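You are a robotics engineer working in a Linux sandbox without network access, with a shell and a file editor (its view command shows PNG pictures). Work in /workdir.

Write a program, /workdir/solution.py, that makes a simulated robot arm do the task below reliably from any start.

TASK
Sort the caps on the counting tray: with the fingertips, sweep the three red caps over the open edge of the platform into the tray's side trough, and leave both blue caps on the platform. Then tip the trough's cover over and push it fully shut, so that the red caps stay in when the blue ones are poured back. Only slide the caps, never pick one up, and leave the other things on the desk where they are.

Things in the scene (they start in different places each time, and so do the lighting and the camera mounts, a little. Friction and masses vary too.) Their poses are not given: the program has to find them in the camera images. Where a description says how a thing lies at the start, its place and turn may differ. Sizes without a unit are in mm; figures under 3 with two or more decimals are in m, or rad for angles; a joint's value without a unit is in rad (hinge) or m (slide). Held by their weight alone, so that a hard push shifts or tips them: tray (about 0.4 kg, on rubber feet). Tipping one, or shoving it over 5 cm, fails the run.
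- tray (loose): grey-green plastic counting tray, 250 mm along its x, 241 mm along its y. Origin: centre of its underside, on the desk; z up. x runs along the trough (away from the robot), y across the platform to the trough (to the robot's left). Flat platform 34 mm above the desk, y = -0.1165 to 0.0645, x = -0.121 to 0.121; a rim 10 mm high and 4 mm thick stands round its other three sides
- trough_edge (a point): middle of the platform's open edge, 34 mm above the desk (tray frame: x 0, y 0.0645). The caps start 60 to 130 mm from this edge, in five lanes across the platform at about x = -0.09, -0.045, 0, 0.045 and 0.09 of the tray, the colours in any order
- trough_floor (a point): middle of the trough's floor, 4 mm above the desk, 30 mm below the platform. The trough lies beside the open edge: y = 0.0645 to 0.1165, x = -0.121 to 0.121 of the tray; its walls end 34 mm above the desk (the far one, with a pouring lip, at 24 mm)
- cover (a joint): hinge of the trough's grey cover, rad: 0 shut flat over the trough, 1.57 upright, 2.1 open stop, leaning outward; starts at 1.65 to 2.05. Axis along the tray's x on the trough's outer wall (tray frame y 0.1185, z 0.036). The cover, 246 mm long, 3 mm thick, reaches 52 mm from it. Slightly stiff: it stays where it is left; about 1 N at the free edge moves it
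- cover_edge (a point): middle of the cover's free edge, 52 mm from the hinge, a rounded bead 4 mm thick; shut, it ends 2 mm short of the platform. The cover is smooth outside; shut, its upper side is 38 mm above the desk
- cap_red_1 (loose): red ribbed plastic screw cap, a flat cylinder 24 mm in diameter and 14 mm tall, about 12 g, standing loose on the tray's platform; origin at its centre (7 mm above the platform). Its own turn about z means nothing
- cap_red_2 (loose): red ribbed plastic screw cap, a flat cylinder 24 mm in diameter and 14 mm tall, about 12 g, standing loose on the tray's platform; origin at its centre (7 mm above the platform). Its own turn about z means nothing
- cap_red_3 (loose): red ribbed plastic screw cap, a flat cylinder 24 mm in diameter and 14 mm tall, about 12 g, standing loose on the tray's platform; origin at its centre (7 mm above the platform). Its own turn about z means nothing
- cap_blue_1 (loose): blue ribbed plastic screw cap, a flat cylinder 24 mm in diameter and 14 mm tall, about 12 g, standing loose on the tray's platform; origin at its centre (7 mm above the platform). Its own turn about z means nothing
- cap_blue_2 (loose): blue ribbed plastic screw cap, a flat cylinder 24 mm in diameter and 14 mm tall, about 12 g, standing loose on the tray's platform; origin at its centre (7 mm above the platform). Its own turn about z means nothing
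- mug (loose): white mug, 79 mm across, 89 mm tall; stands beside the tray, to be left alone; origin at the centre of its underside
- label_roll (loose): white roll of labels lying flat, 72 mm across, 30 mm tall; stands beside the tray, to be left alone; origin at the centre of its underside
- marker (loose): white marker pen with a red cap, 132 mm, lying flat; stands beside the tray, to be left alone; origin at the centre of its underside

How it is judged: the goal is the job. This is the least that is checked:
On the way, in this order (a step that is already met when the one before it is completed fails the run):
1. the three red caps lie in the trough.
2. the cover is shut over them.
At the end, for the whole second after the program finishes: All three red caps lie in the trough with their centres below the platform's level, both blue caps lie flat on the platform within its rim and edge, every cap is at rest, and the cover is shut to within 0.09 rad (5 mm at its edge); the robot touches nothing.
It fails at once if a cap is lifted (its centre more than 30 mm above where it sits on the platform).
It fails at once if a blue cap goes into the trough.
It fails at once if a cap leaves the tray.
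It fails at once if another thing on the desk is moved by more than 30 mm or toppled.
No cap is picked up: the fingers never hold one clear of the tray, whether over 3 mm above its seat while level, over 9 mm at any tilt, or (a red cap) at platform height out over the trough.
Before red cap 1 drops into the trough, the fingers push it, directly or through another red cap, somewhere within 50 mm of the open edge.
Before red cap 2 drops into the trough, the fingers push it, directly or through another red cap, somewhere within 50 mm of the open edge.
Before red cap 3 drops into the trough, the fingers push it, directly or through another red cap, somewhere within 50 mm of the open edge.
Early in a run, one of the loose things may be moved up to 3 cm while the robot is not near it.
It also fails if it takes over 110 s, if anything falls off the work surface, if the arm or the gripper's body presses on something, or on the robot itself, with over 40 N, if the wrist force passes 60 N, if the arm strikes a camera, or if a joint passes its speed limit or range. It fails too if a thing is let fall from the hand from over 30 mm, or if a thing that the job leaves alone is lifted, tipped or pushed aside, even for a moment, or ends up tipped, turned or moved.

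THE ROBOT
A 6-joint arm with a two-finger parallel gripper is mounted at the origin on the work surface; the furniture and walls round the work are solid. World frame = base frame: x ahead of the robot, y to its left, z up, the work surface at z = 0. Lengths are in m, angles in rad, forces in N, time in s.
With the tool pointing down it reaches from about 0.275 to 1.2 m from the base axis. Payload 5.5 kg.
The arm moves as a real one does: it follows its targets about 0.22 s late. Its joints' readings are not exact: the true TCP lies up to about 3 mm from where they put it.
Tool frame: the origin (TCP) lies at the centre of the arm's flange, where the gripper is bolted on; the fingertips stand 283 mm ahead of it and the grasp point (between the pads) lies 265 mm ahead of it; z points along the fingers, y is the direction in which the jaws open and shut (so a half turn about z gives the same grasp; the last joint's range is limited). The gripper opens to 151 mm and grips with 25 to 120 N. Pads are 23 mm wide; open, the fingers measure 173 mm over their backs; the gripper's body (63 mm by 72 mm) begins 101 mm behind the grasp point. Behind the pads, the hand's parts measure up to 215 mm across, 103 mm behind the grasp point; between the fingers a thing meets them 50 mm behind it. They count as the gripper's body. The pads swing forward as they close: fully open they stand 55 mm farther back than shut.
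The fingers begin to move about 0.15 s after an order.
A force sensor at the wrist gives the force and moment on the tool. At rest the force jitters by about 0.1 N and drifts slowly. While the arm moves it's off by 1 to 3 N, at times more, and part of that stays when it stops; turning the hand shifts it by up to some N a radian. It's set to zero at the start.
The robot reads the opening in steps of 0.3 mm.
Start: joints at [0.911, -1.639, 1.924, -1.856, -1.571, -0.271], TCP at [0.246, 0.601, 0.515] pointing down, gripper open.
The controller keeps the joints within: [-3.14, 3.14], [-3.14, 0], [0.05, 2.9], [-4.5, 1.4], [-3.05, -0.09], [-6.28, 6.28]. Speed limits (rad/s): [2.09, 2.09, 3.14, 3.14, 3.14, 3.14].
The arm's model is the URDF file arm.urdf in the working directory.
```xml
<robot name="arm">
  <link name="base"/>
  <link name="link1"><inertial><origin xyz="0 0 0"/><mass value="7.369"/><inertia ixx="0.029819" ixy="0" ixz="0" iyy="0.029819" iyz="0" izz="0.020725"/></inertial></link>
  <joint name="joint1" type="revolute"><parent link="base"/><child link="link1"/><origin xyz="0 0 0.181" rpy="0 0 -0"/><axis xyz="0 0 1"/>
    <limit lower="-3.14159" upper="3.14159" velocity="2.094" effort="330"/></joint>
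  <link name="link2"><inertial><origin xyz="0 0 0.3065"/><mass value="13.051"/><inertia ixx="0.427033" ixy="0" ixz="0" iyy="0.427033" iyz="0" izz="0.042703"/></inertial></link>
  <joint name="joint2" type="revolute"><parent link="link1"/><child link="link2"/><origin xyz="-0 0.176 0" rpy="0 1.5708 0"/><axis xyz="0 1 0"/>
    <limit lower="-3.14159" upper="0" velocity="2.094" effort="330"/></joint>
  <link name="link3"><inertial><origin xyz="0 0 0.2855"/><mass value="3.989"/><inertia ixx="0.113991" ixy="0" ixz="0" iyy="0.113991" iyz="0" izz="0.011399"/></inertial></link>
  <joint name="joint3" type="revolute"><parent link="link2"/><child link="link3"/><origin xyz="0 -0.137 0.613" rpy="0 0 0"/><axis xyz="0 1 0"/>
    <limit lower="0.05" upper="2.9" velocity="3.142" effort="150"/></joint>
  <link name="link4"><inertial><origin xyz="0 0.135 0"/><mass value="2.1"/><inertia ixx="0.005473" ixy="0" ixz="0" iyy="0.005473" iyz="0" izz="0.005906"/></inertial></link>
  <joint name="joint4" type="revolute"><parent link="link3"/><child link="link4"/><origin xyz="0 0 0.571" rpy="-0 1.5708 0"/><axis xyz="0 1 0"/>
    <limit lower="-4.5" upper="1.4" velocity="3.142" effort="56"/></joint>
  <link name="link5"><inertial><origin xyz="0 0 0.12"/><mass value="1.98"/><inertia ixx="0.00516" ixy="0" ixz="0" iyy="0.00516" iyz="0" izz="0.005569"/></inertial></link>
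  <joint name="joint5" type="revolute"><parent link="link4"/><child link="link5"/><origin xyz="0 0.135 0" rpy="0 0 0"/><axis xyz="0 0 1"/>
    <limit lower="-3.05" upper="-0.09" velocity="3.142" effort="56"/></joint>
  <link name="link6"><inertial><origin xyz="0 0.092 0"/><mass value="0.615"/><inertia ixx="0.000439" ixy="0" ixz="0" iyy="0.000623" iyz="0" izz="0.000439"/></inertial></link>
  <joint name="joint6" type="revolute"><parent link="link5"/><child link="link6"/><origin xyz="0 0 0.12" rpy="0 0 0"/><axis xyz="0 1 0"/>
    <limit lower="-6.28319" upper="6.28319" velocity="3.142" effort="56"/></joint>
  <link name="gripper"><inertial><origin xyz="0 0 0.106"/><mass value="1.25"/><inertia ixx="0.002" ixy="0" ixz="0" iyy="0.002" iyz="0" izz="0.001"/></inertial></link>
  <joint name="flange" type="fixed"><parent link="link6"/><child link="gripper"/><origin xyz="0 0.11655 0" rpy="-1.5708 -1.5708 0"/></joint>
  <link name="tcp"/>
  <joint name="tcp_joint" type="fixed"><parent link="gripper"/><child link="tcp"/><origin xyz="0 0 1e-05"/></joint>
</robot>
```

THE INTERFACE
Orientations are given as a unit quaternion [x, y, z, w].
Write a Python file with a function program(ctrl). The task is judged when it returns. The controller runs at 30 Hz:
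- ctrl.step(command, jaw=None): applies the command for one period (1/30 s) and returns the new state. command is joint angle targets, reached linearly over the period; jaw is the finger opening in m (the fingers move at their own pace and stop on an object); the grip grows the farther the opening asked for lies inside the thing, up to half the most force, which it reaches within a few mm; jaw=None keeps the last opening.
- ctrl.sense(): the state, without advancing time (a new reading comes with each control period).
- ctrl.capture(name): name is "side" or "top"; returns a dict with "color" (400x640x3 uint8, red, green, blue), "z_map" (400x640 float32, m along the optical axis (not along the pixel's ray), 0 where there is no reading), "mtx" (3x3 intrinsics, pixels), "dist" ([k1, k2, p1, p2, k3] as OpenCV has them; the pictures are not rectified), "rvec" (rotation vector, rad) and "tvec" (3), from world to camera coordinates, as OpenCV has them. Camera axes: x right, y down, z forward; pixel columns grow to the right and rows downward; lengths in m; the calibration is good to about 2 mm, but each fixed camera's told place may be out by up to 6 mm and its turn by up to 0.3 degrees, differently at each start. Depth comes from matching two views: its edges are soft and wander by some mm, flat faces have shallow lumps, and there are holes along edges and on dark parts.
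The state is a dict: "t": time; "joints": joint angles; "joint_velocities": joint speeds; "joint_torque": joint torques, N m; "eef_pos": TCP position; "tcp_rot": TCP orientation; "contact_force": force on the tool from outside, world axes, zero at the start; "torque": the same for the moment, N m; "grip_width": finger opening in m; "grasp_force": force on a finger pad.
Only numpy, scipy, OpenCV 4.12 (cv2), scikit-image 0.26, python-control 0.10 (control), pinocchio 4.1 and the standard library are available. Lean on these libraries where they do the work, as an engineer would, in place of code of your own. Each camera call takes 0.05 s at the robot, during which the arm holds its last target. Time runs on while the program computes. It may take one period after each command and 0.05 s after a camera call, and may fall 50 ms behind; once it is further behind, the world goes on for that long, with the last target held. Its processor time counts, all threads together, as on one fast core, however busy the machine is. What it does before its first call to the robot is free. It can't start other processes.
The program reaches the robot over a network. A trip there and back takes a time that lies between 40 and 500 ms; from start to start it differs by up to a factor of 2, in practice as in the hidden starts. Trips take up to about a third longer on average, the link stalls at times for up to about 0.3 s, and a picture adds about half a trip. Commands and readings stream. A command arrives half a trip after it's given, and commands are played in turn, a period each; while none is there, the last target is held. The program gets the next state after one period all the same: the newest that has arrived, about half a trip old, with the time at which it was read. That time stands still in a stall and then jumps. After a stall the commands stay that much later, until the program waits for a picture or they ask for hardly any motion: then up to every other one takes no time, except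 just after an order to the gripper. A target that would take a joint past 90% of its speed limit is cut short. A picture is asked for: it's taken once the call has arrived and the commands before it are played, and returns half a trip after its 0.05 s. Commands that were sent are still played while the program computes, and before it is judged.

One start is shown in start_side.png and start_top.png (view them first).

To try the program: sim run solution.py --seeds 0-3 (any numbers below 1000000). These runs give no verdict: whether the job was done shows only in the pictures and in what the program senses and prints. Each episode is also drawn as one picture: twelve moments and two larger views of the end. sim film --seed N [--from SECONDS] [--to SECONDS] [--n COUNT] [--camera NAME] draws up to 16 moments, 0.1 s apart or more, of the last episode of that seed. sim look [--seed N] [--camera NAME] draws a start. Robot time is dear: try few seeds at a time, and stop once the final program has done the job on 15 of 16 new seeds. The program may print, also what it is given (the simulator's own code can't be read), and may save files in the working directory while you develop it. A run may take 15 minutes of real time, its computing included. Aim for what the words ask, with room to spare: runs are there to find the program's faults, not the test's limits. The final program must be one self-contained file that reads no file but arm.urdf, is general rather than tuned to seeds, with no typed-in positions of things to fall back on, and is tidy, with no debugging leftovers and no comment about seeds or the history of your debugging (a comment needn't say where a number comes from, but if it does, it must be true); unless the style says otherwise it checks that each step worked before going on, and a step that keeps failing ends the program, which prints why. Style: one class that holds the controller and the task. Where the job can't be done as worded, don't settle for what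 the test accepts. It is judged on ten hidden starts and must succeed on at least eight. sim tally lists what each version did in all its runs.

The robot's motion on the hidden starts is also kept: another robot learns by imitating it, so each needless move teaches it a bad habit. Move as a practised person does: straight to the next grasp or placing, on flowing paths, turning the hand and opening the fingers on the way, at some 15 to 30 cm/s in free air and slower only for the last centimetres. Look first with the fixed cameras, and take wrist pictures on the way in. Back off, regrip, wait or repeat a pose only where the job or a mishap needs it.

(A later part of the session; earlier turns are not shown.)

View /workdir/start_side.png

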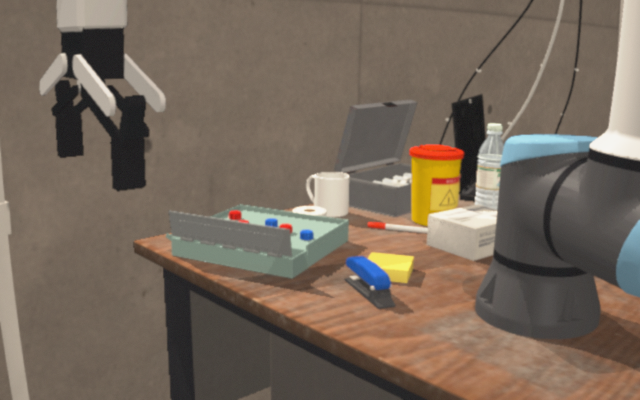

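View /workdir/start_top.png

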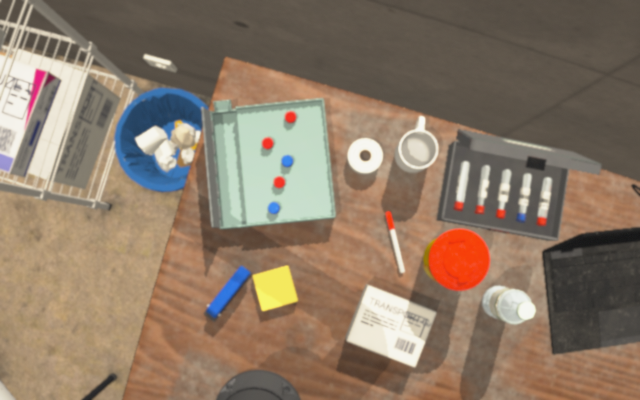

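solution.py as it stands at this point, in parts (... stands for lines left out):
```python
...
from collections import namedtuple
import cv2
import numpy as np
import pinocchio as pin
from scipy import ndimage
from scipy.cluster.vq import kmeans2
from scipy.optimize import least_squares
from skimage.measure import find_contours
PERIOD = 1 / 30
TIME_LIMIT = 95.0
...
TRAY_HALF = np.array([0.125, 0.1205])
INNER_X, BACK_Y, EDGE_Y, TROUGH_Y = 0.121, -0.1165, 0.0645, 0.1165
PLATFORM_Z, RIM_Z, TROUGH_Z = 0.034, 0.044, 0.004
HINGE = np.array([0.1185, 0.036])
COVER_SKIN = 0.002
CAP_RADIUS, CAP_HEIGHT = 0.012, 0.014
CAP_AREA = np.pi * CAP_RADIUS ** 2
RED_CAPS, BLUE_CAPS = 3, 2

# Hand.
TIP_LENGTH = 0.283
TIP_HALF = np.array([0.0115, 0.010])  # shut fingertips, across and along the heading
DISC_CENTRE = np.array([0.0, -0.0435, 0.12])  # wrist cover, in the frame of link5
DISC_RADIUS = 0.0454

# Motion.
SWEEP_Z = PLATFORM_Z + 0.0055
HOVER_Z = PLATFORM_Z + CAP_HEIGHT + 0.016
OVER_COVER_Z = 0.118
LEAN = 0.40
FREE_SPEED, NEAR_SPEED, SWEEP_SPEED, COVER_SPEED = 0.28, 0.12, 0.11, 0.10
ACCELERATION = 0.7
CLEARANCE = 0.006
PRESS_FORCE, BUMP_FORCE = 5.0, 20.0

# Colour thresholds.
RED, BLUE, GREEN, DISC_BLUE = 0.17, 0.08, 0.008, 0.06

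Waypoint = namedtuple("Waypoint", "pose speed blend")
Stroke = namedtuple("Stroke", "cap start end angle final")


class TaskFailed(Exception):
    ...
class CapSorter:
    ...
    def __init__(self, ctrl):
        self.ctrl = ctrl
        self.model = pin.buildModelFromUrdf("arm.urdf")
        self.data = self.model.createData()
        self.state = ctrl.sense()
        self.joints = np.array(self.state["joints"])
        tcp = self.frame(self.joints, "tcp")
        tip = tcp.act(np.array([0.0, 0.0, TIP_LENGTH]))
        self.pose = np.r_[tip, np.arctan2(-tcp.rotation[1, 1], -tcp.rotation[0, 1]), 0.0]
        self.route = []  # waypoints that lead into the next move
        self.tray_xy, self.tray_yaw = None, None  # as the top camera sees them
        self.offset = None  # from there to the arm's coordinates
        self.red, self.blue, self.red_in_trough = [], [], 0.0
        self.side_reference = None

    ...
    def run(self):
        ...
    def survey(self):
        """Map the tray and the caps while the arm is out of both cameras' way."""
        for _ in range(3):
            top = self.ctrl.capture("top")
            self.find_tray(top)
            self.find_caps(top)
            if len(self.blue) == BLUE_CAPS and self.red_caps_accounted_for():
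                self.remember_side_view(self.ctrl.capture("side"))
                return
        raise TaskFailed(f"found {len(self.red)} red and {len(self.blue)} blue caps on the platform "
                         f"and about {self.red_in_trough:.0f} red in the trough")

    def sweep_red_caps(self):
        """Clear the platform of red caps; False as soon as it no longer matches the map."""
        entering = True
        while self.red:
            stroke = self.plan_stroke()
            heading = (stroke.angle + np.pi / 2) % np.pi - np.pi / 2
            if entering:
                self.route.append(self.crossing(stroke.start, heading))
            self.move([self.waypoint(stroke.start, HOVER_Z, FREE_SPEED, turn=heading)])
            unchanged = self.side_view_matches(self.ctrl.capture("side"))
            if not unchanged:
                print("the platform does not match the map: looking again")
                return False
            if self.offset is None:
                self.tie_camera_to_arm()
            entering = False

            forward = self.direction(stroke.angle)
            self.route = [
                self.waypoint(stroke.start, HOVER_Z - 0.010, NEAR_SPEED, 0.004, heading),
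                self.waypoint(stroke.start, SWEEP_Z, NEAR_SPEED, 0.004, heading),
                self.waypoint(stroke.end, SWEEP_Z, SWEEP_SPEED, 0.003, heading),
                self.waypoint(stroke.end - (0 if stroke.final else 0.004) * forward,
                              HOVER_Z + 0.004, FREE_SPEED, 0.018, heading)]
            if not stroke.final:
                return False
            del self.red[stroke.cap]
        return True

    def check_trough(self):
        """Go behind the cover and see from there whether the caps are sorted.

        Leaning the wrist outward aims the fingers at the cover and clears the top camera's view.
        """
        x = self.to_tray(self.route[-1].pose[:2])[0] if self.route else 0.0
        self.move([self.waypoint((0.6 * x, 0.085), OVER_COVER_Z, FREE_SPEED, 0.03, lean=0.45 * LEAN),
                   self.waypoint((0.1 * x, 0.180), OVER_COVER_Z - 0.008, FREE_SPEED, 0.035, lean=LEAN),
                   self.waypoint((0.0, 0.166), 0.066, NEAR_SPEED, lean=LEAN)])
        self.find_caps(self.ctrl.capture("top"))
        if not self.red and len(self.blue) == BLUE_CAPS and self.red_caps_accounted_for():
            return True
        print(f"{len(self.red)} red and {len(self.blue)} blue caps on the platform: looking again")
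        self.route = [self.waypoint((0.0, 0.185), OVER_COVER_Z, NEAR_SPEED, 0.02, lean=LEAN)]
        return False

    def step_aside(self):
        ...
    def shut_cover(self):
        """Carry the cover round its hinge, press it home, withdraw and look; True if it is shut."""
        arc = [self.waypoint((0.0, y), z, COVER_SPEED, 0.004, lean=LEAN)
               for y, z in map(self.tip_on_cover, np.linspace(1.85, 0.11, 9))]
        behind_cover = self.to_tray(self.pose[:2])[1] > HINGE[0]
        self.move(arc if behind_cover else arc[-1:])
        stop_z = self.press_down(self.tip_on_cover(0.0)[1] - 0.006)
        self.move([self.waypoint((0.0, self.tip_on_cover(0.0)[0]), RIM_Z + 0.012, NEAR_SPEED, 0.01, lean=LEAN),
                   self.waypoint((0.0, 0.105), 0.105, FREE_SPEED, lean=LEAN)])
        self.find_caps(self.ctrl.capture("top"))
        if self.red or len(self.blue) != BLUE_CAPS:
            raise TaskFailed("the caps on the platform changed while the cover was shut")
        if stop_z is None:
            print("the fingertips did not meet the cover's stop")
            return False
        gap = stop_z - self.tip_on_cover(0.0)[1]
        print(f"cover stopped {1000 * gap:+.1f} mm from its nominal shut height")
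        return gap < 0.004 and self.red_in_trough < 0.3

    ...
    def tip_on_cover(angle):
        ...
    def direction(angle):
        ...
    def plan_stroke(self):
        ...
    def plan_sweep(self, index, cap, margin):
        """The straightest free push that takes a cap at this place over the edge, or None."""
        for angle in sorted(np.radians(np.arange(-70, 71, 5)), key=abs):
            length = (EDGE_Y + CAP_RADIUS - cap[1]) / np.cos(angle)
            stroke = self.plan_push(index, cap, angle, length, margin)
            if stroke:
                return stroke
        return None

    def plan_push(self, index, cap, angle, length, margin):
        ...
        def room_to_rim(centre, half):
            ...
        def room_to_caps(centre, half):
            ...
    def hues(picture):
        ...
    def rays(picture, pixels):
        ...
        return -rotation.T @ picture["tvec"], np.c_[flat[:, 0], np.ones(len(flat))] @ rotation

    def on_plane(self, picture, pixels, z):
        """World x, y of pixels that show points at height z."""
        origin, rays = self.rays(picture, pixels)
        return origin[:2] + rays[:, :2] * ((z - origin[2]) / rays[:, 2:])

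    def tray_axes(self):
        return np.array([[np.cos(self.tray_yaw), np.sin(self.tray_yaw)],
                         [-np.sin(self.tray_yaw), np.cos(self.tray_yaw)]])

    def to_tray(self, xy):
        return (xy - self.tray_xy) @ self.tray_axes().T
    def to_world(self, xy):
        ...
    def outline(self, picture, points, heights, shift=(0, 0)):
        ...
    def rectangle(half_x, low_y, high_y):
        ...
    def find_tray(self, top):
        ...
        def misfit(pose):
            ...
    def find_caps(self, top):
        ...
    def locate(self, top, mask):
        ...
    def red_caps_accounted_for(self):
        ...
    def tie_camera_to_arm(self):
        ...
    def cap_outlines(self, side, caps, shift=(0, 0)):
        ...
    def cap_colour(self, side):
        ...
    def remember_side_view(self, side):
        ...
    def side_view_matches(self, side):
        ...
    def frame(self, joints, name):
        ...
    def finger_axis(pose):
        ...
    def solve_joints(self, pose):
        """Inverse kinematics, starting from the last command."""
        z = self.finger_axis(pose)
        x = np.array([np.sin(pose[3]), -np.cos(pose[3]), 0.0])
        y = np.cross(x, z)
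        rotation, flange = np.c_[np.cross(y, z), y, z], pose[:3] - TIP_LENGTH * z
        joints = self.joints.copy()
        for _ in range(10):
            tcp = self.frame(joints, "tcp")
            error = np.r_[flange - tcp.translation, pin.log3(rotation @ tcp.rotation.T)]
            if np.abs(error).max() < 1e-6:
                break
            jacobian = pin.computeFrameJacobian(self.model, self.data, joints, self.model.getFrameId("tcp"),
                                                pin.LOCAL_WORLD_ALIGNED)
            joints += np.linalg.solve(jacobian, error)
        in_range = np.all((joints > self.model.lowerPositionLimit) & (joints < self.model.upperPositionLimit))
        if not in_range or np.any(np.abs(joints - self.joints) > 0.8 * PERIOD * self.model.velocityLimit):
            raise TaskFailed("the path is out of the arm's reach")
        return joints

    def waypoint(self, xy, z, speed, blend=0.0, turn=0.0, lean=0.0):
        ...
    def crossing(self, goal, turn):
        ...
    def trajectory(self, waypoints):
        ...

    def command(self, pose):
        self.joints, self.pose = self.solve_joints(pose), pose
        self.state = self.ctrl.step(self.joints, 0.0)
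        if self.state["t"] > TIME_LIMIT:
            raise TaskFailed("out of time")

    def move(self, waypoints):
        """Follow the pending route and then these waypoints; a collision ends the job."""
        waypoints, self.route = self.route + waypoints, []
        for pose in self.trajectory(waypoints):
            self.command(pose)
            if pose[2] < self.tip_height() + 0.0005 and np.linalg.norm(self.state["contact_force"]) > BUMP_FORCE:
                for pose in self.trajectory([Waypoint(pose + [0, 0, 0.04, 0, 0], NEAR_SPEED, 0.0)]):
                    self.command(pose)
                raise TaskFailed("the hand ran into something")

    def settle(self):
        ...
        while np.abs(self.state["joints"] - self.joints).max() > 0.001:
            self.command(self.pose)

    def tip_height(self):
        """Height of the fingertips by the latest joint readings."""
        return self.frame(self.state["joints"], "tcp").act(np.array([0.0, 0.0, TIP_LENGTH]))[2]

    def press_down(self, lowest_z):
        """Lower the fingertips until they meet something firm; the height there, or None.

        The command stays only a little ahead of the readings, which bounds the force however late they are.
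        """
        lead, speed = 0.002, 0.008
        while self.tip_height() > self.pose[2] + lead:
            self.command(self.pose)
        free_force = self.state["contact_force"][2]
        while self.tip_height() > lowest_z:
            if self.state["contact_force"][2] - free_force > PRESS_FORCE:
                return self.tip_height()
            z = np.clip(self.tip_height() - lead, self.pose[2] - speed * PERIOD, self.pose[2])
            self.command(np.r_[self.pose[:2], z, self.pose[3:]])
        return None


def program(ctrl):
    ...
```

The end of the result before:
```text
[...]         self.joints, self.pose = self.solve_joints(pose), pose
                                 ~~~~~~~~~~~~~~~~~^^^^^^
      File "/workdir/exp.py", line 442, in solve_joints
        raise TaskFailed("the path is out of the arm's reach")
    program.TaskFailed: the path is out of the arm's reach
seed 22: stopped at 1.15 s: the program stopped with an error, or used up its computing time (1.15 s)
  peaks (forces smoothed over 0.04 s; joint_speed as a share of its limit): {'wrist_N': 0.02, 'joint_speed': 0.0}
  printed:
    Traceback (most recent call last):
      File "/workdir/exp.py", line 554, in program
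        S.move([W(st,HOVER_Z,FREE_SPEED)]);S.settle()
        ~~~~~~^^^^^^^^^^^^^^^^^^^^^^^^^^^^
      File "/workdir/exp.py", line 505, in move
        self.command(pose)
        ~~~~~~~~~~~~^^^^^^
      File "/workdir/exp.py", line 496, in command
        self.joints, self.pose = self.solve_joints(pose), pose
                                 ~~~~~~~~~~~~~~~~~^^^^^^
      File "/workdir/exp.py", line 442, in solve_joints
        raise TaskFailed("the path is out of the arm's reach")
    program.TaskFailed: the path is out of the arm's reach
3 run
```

```bash
cd /workdir; python - <<'E'
s=open('solution.py').read()
s=s.replace("""        y = np.cross(x, z)
        rotation, flange = np.c_[np.cross(y, z), y, z],""","""        rotation, flange = np.c_[x, np.cross(z, x), z],""")
open('solution.py','w').write(s)
E
cat > dry.py <<'E'
import pickle,glob,numpy as np,cv2
from solution import *
o=pickle.load(open(sorted(glob.glob('data/w_*'))[0],'rb'))
class C:
    def __init__(s):s.st=dict(o[0]['s']);s.q=[]
    def sense(s):return s.st
    def capture(s,n):return o[0][n]
    def step(s,q,j):s.q.append(q);s.st=dict(s.st,joints=q,t=s.st['t']+1/30);return s.st
c=C();S=CapSorter(c);S.survey();S.offset=np.zeros(2);S.side_view_matches=lambda p:True
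S.sweep_red_caps();S.find_caps=lambda p:None;S.red_in_trough=3;print(S.check_trough());S.shut_cover()
P=np.array([S.frame(q,'tcp').act(np.array([0,0,.283])) for q in c.q]);T=np.c_[S.to_tray(P[:,:2]),P[:,2]]
v=np.linalg.norm(np.diff(P,axis=0),axis=1)*30;print(len(P)/30,np.abs(np.diff(c.q,axis=0)).max(0)*30)
im=np.full((1000,1400,3),255,np.uint8);f=lambda y,z:(int(500+y*3500),int(650-z*3500))
for p in T:cv2.circle(im,f(p[1],p[2]),2,(255,0,0),-1)
cv2.polylines(im,[np.array([f(*p) for p in[(-.12,.044),(-.1165,.044),(-.1165,.034),(.0645,.034),(.0645,.004),(.1165,.004),(.1185,.036),(.1226,.088),(.1185,.036),(.1425,.082)]])],False,0)
cv2.polylines(im,[np.int32(np.c_[np.arange(len(v))*1400/len(v),990-v*1000])],False,(0,0,255))
cv2.imwrite('a.png',im)
E
python dry.py && cat solution.py exp_tail.py > exp.py && sim run exp.py --seeds 20-22
```

View /workdir/a.png

```text
True
the fingertips did not meet the cover's stop
14.733333333333333 [0.64067584 0.39760038 0.3386417  0.55328156 0.46063284 0.56873457]
seed 20: ran (47.49 s)
  peaks (forces smoothed over 0.04 s; joint_speed as a share of its limit): {'wrist_N': 44.19, 'joint_speed': 0.38}
  printed:
    offset [2.41404475 1.45351106]
    y pushes: distance tip centre->cap centre [np.float64(19.3), np.float64(26.4), np.float64(19.3), np.float64(26.5)] lateral [np.float64(0.1), np.float64(0.3), np.float64(-0.1), np.float64(0.1)]
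    x pushes [np.float64(23.8), np.float64(24.5)] yaw 0.006098305416892149
    touch 0.035858312297421646
    [[44.2, 35.11, 37.04, 0.05], [44.28, 34.94, 36.82, -0.07], [44.35, 34.69, 36.59, 0.16], [44.42, 34.41, 36.29, 0.01], [44.49, 34.21, 35.94, 0.65], [44.55, 34.11, 35.83, 8.88], [44.62, 35.8, 35.77, 13.65], [44.69, 40.36, 35.71, 18.55], [44.75, 46.8, 35.66, 23.1], [44.82, 53.46, 35.6, 28.11], [44.89, 60.12, 35.52, 34.99], [44.96, 65.99, 35.46, 40.16], [45.02, 69.23, 35.53, 33.67], [45.09, 69.98, 35.98, 0.27], [45.16, 70.0, 37.81, -0.69], [45.22, 70.0, 40.99, -0.74], [45.29, 70.0, 46.52, -0.01], [45.35, 70.0, 51.46, -0.27], [45.42, 70.0, 57.8, -0.11], [45.49, 70.0, 62.43, 0.33], [45.56, 70.0, 65.61, 0.39]]
seed 21: ran (44.08 s)
  peaks (forces smoothed over 0.04 s; joint_speed as a share of its limit): {'wrist_N': 43.32, 'joint_speed': 0.33}
  printed:
    offset [-1.17430553 -7.00581168]
    y pushes: distance tip centre->cap centre [np.float64(22.9), np.float64(23.2), np.float64(23.0), np.float64(23.1)] lateral [np.float64(0.2), np.float64(0.3), np.float64(0.3), np.float64(0.2)]
    x pushes [np.float64(27.3), np.float64(20.7)] yaw 0.16589649511184723
    touch 0.03586010844584547
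    [[40.88, 35.31, 37.22, 0.22], [40.94, 35.16, 37.04, 0.32], [41.01, 34.94, 36.82, 0.55], [41.06, 34.69, 36.61, 0.27], [41.14, 34.37, 36.22, 0.27], [41.21, 34.06, 35.92, 3.3], [41.28, 34.08, 35.83, 10.9], [41.34, 35.78, 35.76, 16.26], [41.41, 40.34, 35.69, 21.63], [41.48, 46.78, 35.62, 27.41], [41.54, 53.44, 35.54, 34.51], [41.61, 60.1, 35.48, 39.73], [41.68, 65.97, 35.63, 25.67], [41.74, 69.22, 36.13, -0.45], [41.81, 69.98, 38.16, -0.83], [41.88, 70.0, 42.08, -0.82], [41.93, 70.0, 46.5, -0.2], [42.0, 70.0, 52.17, -0.23], [42.07, 70.0, 57.78, 0.25], [42.14, 70.0, 62.9, 0.19], [42.21, 70.0, 65.9, 0.68]]
seed 22: ran (47.01 s)
  peaks (forces smoothed over 0.04 s; joint_speed as a share of its limit): {'wrist_N': 43.52, 'joint_speed': 0.33}
  printed:
    offset [4.74444271 0.31503298]
    y pushes: distance tip centre->cap centre [np.float64(22.3), np.float64(23.7), np.float64(22.3), np.float64(24.0)] lateral [np.float64(0.0), np.float64(0.4), np.float64(-0.1), np.float64(-0.1)]
    x pushes [np.float64(26.7), np.float64(20.9)] yaw 0.088752674628834
    touch 0.03590830801781342
    [[43.72, 35.06, 36.97, 0.18], [43.78, 34.91, 36.77, 0.38], [43.85, 34.64, 36.5, 0.27], [43.89, 34.38, 36.31, 0.14], [43.97, 34.15, 35.97, 1.9], [44.05, 34.13, 35.84, 11.1], [44.11, 35.82, 35.79, 15.22], [44.18, 40.39, 35.74, 19.55], [44.25, 46.82, 35.69, 23.95], [44.31, 53.49, 35.63, 28.38], [44.38, 60.15, 35.57, 34.18], [44.45, 66.01, 35.51, 38.99], [44.51, 69.23, 35.54, 36.45], [44.58, 69.98, 35.86, 10.82], [44.65, 70.0, 37.49, -0.79], [44.72, 70.0, 41.01, -0.58], [44.78, 70.0, 45.21, -0.31], [44.84, 70.0, 50.77, -0.17], [44.92, 70.0, 57.16, 0.67], [44.98, 70.0, 61.95, 1.17], [45.05, 70.0, 65.3, 0.83]]
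seed 20 drawn, picture: /workdir/pics/film_24_20.png
seed 21 drawn, picture: /workdir/pics/film_24_21.png
seed 22 drawn, picture: /workdir/pics/film_24_22.png
3 run
```

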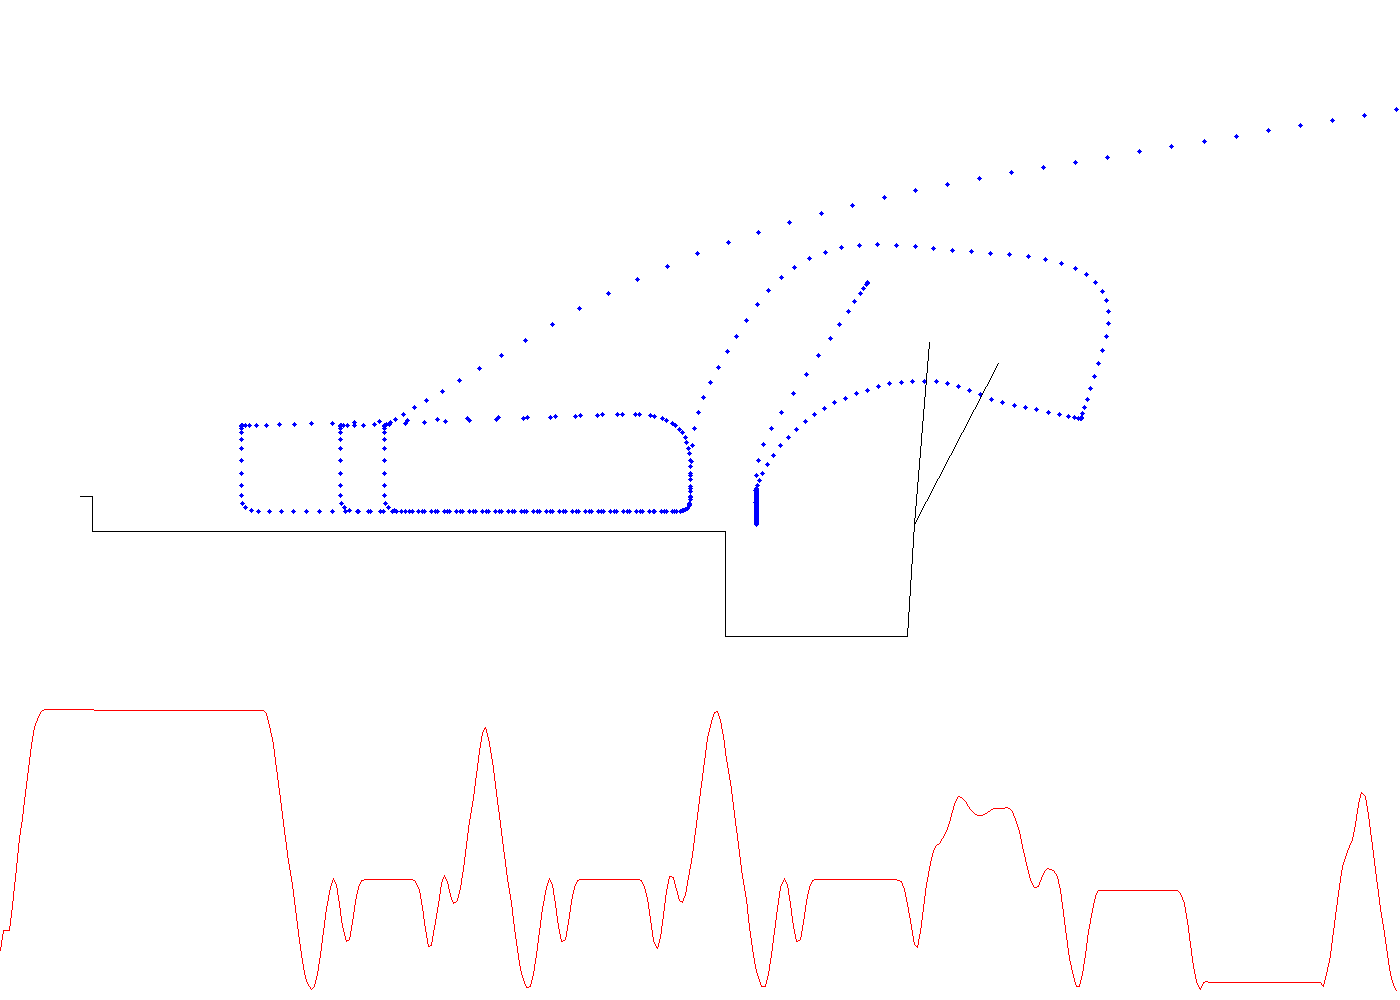

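```bash
cd /workdir; cat > v7.py <<'E'
import pickle,glob,numpy as np,cv2,pinocchio as pin
src=open('v6.py').read();exec(src[:src.index('res=[]')])
truth={(2.4,1.5):((-.35,-3.55),.006),(-1.2,-7.0):((3.3,-.1),.166),(4.7,.3):((2.9,-.78),.089)}
for f in sorted(glob.glob('data/e_*')):
    o=pickle.load(open(f,'rb'));x=np.mean([plane(c) for c,q in o],0);print('plane',(x*1000).round(1),np.std([plane(c) for c,q in o],0).round(4))
    dR=pin.exp3(np.array([-x[1],x[0],0]))
    for n,(c,q) in enumerate(o):
        T=fk(q);P=T.translation-T.rotation[:,2]*.16
        col=c['color'].astype(float);sc=(col[...,2]-col[...,0])/(col.sum(2)+40)
        u=cv2.projectPoints(P[None],c['rvec'],c['tvec'],c['mtx'],c['dist'])[0][0,0]
        pts=np.vstack(find_contours(sc,.06))[:,::-1];pts=pts[np.linalg.norm(pts-u,axis=1)<46]
        ut=cv2.projectPoints(np.array([[*P[:2],.041]]),c['rvec'],c['tvec'],c['mtx'],c['dist'])[0][0]
        row=[]
        for a in (np.eye(3),dR):
            dz=0 if a is not dR else -x[2]
            xy=toplane(c,pts,P[2],a,dz)
            r=least_squares(lambda p:np.linalg.norm(xy-p[:2],axis=1)-.0454,P[:2],loss='cauchy',f_scale=.001)
            row.append((toplane(c,ut,.041,a,dz)[0]+P[:2]-r.x-P[:2])*1000)
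        if n==0:
            k=min(truth,key=lambda k:np.linalg.norm(row[0]-k));e,y=truth[k];tr=np.array(k)-np.array([[np.cos(y),-np.sin(y)],[np.sin(y),np.cos(y)]])@e
        print(P.round(3),'true',tr.round(1),'err raw',(row[0]-tr).round(1),'levelled',(row[1]-tr).round(1))
E
python v7.py
```

```text
plane [4.5 3.2 5.9] [0.0005 0.0001 0.0001]
[ 0.472 -0.125  0.507] true [-4.5 -7.4] err raw [3.3 0.5] levelled [ 1.6 -1.1]
[ 0.505 -0.044  0.507] true [-4.5 -7.4] err raw [3.4 1.3] levelled [1.8 0.2]
[ 0.557 -0.093  0.507] true [-4.5 -7.4] err raw [2.9 1.4] levelled [1.2 0.1]
[ 0.588 -0.017  0.507] true [-4.5 -7.4] err raw [2.2 1.9] levelled [0.9 0.7]
plane [-2.2 -2.5 13.2] [0.0004 0.0001 0.0001]
[ 0.425 -0.209  0.507] true [2.7 5.1] err raw [-0.3 -3.6] levelled [ 1.2 -3.4]
[ 0.474 -0.118  0.507] true [2.7 5.1] err raw [ 0.7 -2.5] levelled [ 2.3 -1.6]
[ 0.517 -0.206  0.507] true [2.7 5.1] err raw [ 0.  -3.4] levelled [ 2.  -3.1]
[ 0.567 -0.148  0.507] true [2.7 5.1] err raw [ 0.4 -2.3] levelled [ 2.8 -1.6]
plane [ 1.6  1.  -0.3] [0.0001 0.0002 0.0001]
[ 0.456 -0.082  0.507] true [1.7 0.8] err raw [ 3.  -0.5] levelled [ 2.2 -1. ]
[ 0.499 -0.047  0.507] true [1.7 0.8] err raw [3.4 0. ] levelled [ 2.6 -0.5]
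[ 0.555 -0.12   0.507] true [1.7 0.8] err raw [ 2.5 -0.4] levelled [ 1.8 -0.8]
[ 0.596 -0.07   0.507] true [1.7 0.8] err raw [2.3 0.1] levelled [ 1.5 -0.4]
```

```bash
cd /workdir; python - <<'E'
s=open('solution.py').read()
def rep(a,b,n=1):
    global s
    assert s.count(a)>=1,a
    s=s.replace(a,b)
rep("[0.0115, 0.010]","[0.0115, 0.011]")
rep("[0.0, -0.0435, 0.12])  # wrist cover, in the frame of link5","[0.0, -0.0435, 0.118])  # outline of the wrist's blue cover, in link5's frame")
rep("PLATFORM_Z + 0.0055","PLATFORM_Z + 0.0065")
rep('self.ctrl.capture("top")','self.top_picture()')
rep("""        self.tray_xy, self.tray_yaw = None""","""        self.top_tilt = None  # rotation that levels the desk in the top camera
        self.tray_xy, self.tray_yaw = None""")
rep('''    def tray_axes(self):''','''    def top_picture(self):
        """A top picture whose camera pose is corrected so that the desk comes out level."""
        top = dict(self.ctrl.capture("top"))
        if self.top_tilt is None:
            self.top_tilt = self.measure_tilt(top)
        rotation = cv2.Rodrigues(np.asarray(top["rvec"], float))[0]
        levelled = rotation @ self.top_tilt.T
        top["rvec"], top["tvec"] = pin.log3(levelled), levelled @ rotation.T @ top["tvec"]
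        return top

    def measure_tilt(self, top):
        """Fit a plane to the wooden desk and return the rotation that levels it."""
        pixels = np.argwhere((top["z_map"] > 0) & (self.hues(top)[3] < WOOD))[::11, ::-1]
        origin, rays = self.rays(top, pixels)
        points = origin + rays * top["z_map"][pixels[:, 1], pixels[:, 0], None]
        points = points[np.abs(points[:, 2]) < 0.03]
        if len(points) < 300:
            return np.eye(3)
        terms = np.c_[points[:, :2], np.ones(len(points))]
        plane = least_squares(lambda p: terms @ p - points[:, 2], [0.0, 0.0, np.median(points[:, 2])],
                              loss="cauchy", f_scale=0.005).x
        return pin.exp3(np.clip([-plane[1], plane[0], 0.0], -MAX_TILT, MAX_TILT))

    def tray_axes(self):''')
rep("RED, BLUE, GREEN, DISC_BLUE = 0.17, 0.08, 0.008, 0.06","RED, BLUE, GREEN, DISC_BLUE, WOOD = 0.17, 0.08, 0.008, 0.06, -0.06\nMAX_TILT = np.radians(0.3)  # of a camera against its told pose")
rep("# Colour thresholds.","# Cameras: colour thresholds and calibration.")
rep("PRESS_FORCE, BUMP_FORCE = 5.0, 20.0","PRESS_FORCE, BUMP_FORCE = 6.0, 20.0")
a=s.index("            forward = self.direction(stroke.angle)\n");b=s.index("            if not stroke.final")
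s=s[:a]+'''            self.route = [
                self.waypoint(stroke.start, HOVER_Z - 0.010, NEAR_SPEED, 0.005, heading),
                self.waypoint(stroke.start, SWEEP_Z, NEAR_SPEED, 0.007, heading),
                self.waypoint(stroke.end, SWEEP_Z, SWEEP_SPEED, 0.008, heading),
                self.waypoint(stroke.end, HOVER_Z + 0.004, FREE_SPEED, 0.018, heading)]
'''+s[b:]
rep("length = (EDGE_Y + CAP_RADIUS - cap[1])","length = (EDGE_Y + CAP_RADIUS + 0.002 - cap[1])")
rep("np.linspace(1.85, 0.11, 9)","np.linspace(1.85, 0.12, 9)")
rep("""        self.move(arc if behind_cover else arc[-1:])
        stop_z = self.press_down(self.tip_on_cover(0.0)[1] - 0.006)""","""        free_force = self.ctrl.sense()["contact_force"][2]
        self.move(arc if behind_cover else arc[-1:])
        stop_z = self.press_down(self.tip_on_cover(0.0)[1] - 0.005, free_force)""")
rep("""0.105, FREE_SPEED, lean=LEAN)])""","""0.105, FREE_SPEED, lean=LEAN)], guarded=False)""")
rep("def move(self, waypoints):","def move(self, waypoints, guarded=True):")
rep("if pose[2] < self.tip_height() + 0.0005 and np","if guarded and np")
rep("def press_down(self, lowest_z):","def press_down(self, lowest_z, free_force):")
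rep("""        lead, speed = 0.002, 0.008
        while self.tip_height() > self.pose[2] + lead:
            self.command(self.pose)
        free_force = self.state["contact_force"][2]
""","""        lead, speed = 0.0008, 0.003
""")
open('solution.py','w').write(s)
E
cat > dev_tail.py <<'E'

import pickle,time
class Rec:
    def __init__(s,c):s.c=c;s.log=[];s.pics=[]
    def sense(s):return s.c.sense()
    def step(s,q,j=None):
        st=s.c.step(q,j);s.log.append((np.array(q),st));return st
    def capture(s,n):
        p=s.c.capture(n);s.pics.append((n,p,len(s.log),s.c.sense()));return p
_p=program
def program(ctrl):
    r=Rec(ctrl)
    try:_p(r)
    finally:
        k=time.time_ns()%10**9;pickle.dump((r.log,r.pics),open(f'data/r_{int(time.time())}_{k}.pkl','wb'));print('log',k)
E
python dry.py && cat solution.py dev_tail.py > dev.py && sim run dev.py --seeds 30-32
```

```text
True
the fingertips did not meet the cover's stop
16.333333333333332 [0.64318873 0.4028199  0.33928525 0.55789107 0.46185414 0.56856255]
seed 30: ran (24.35 s)
  peaks (forces smoothed over 0.04 s; joint_speed as a share of its limit): {'wrist_N': 13.41, 'joint_speed': 0.35}
  printed:
    cover stopped -0.1 mm from its nominal shut height
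    done at 22.2 s: red caps in the trough, cover shut
    log 384606706
seed 31: ran (24.17 s, 0.05 s of it while the program computed)
  peaks (forces smoothed over 0.04 s; joint_speed as a share of its limit): {'wrist_N': 12.95, 'joint_speed': 0.38}
  printed:
    cover stopped -0.1 mm from its nominal shut height
    done at 22.2 s: red caps in the trough, cover shut
    log 203127327
seed 32: ran (25.72 s)
  peaks (forces smoothed over 0.04 s; joint_speed as a share of its limit): {'wrist_N': 12.43, 'joint_speed': 0.33}
  printed:
    cover stopped -0.1 mm from its nominal shut height
    done at 23.4 s: red caps in the trough, cover shut
    log 883177784
seed 30 drawn, picture: /workdir/pics/film_27_30.png
seed 31 drawn, picture: /workdir/pics/film_27_31.png
seed 32 drawn, picture: /workdir/pics/film_27_32.png
3 run
```

View /workdir/pics/film_27_30.png

```bash
cd /workdir; cat > ana.py <<'E'
import pickle,glob,numpy as np,cv2,sys
from solution import *
class C:
    def __init__(s,st):s.st=st
    def sense(s):return s.st
    def capture(s,n):return s.p
fs=sorted(glob.glob('data/r_*'))[-int(sys.argv[1]):];rows=[];plots=[]
for f in fs:
    log,pics=pickle.load(open(f,'rb'));c=C(log[0][1]);S=CapSorter(c);tops=[p for n,p,_,_ in pics if n=='top']
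    c.p=tops[0];t=S.top_picture();S.find_tray(t);S.find_caps(t);b0=np.array(sorted(map(tuple,S.blue)));p0=np.r_[S.tray_xy,S.tray_yaw]
    c.p=tops[-2];S.find_caps(S.top_picture());tr=S.red_in_trough
    c.p=tops[-1];t=S.top_picture();S.find_caps(t);b1=np.array(sorted(map(tuple,S.blue)));S.find_tray(t)
    tip=lambda q:S.frame(q,'tcp').act(np.array([0,0,.283]))
    P=np.array([tip(s['joints']) for q,s in log]);F=np.array([s['contact_force'] for q,s in log]);tt=np.array([s['t'] for q,s in log])
    wall=((.765+.267*P[:,1]-P[:,0])*.966).min()
    k=pics[-2][2]
    print(f[-13:-4],'pics',len(pics),'trough',round(tr,2),'blue moved',(np.abs(b1-b0).max()*1000).round(1),'tray moved',((np.r_[S.tray_xy,S.tray_yaw]-p0)*1000).round(1),'wall',wall.round(3),'F before cover',np.linalg.norm(F[:k],axis=1).max().round(1),'minz',P[:k,2].min().round(4))
    rows.append(np.vstack([p['color'][80:280,160:400] for p in (tops[0],tops[-2],tops[-1])]))
    im=np.full((400,1500,3),255,np.uint8);T=np.c_[S.to_tray(P[:,:2]),P[:,2]];g=lambda y,z:(int(330+y*2500),int(380-z*2500))
    for p in T:cv2.circle(im,g(p[1],p[2]),1,(255,0,0),-1)
    cv2.polylines(im,[np.array([g(*p) for p in[(-.12,.044),(-.1165,.044),(-.1165,.034),(.0645,.034),(.0645,.004),(.1165,.004),(.1185,.036),(.1226,.088),(.1185,.036),(.1425,.082)]])],False,0)
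    for j,col in enumerate([(0,0,255),(0,160,0),(255,0,0)]):cv2.polylines(im,[np.int32(np.c_[800+tt*28,200-F[:,j]*10])],False,col)
    u,i=np.unique(tt,return_index=True);v=np.linalg.norm(np.diff(P[i],axis=0),axis=1)/np.diff(u);cv2.polylines(im,[np.int32(np.c_[800+u[1:]*28,390-v*500])],False,0)
    plots.append(im)
while len(rows)%4 and len(rows)>4:rows.append(rows[0]*0)
im=np.vstack([np.hstack(rows[i:i+8]) for i in range(0,len(rows),8)]) if len(rows)%8==0 else np.hstack(rows)
k=min(2,1900/im.shape[1]);cv2.imwrite('a.png',cv2.resize(im,None,fx=k,fy=k,interpolation=cv2.INTER_CUBIC)[...,::-1]);cv2.imwrite('b.png',np.vstack(plots[:3]))
E
python ana.py 3
```

View /workdir/a.png

View /workdir/b.png

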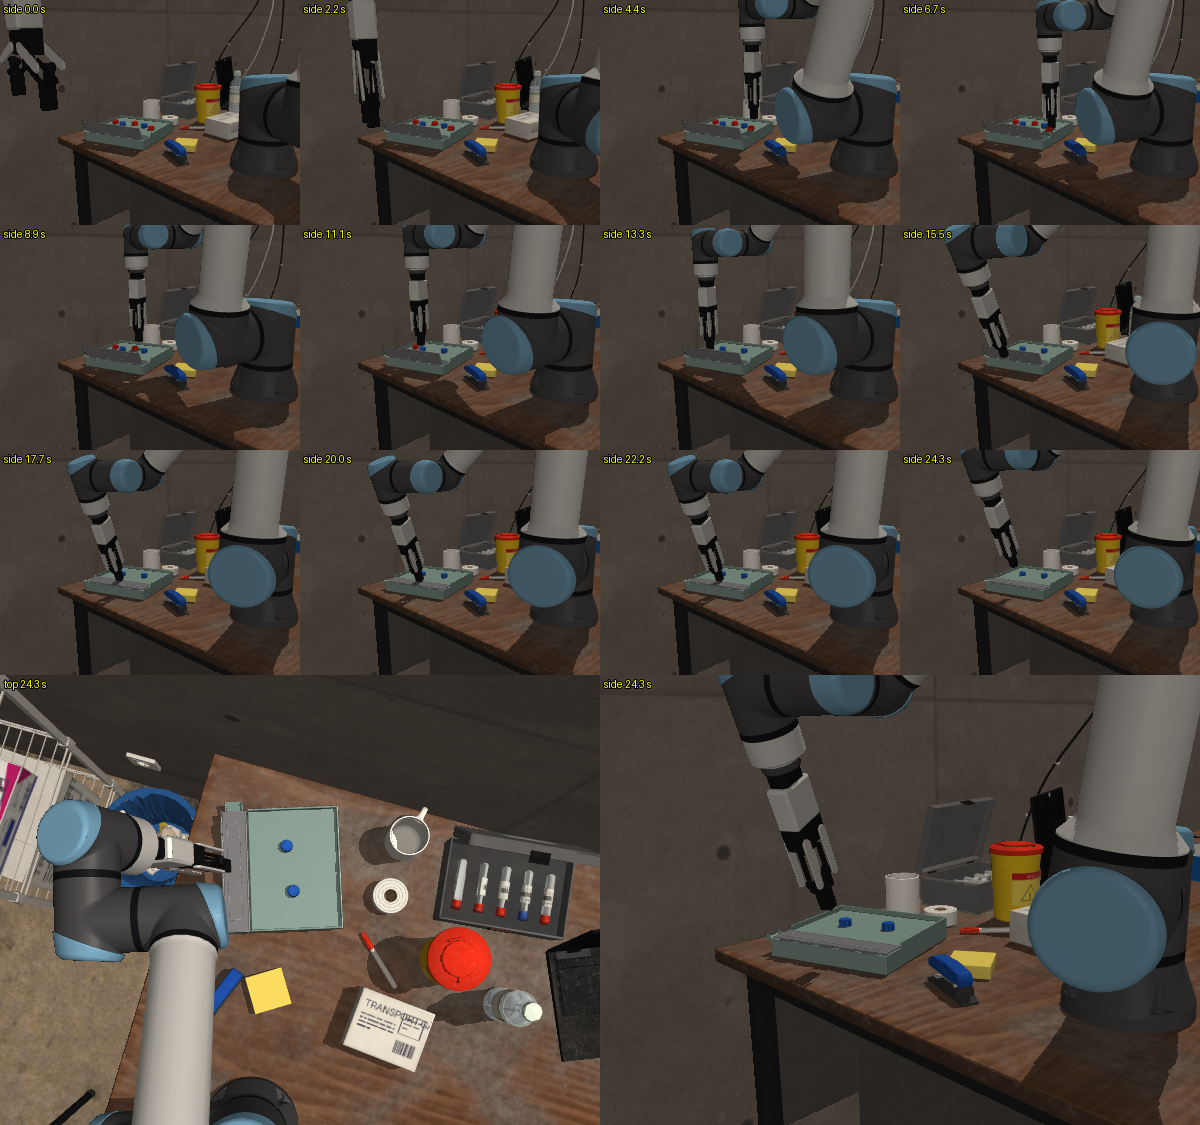

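```text
203127327 pics 8 trough 2.66 blue moved 0.0 tray moved [-1.2000e+00 -4.7700e+01  3.1476e+03] wall 0.131 F before cover 2.6 minz 0.0406
384606706 pics 8 trough 3.01 blue moved 0.2 tray moved [   6.2  -49.1 1552. ] wall 0.125 F before cover 2.1 minz 0.0405
Traceback (most recent call last):
  File "/workdir/ana.py", line 12, in <module>
    c.p=tops[-1];t=S.top_picture();S.find_caps(t);b1=np.array(sorted(map(tuple,S.blue)));S.find_tray(t)
                                                                                         ~~~~~~~~~~~^^^
  File "/workdir/solution.py", line 354, in find_tray
    raise TaskFailed("the tray's outline does not fit the picture")
solution.TaskFailed: the tray's outline does not fit the picture
```

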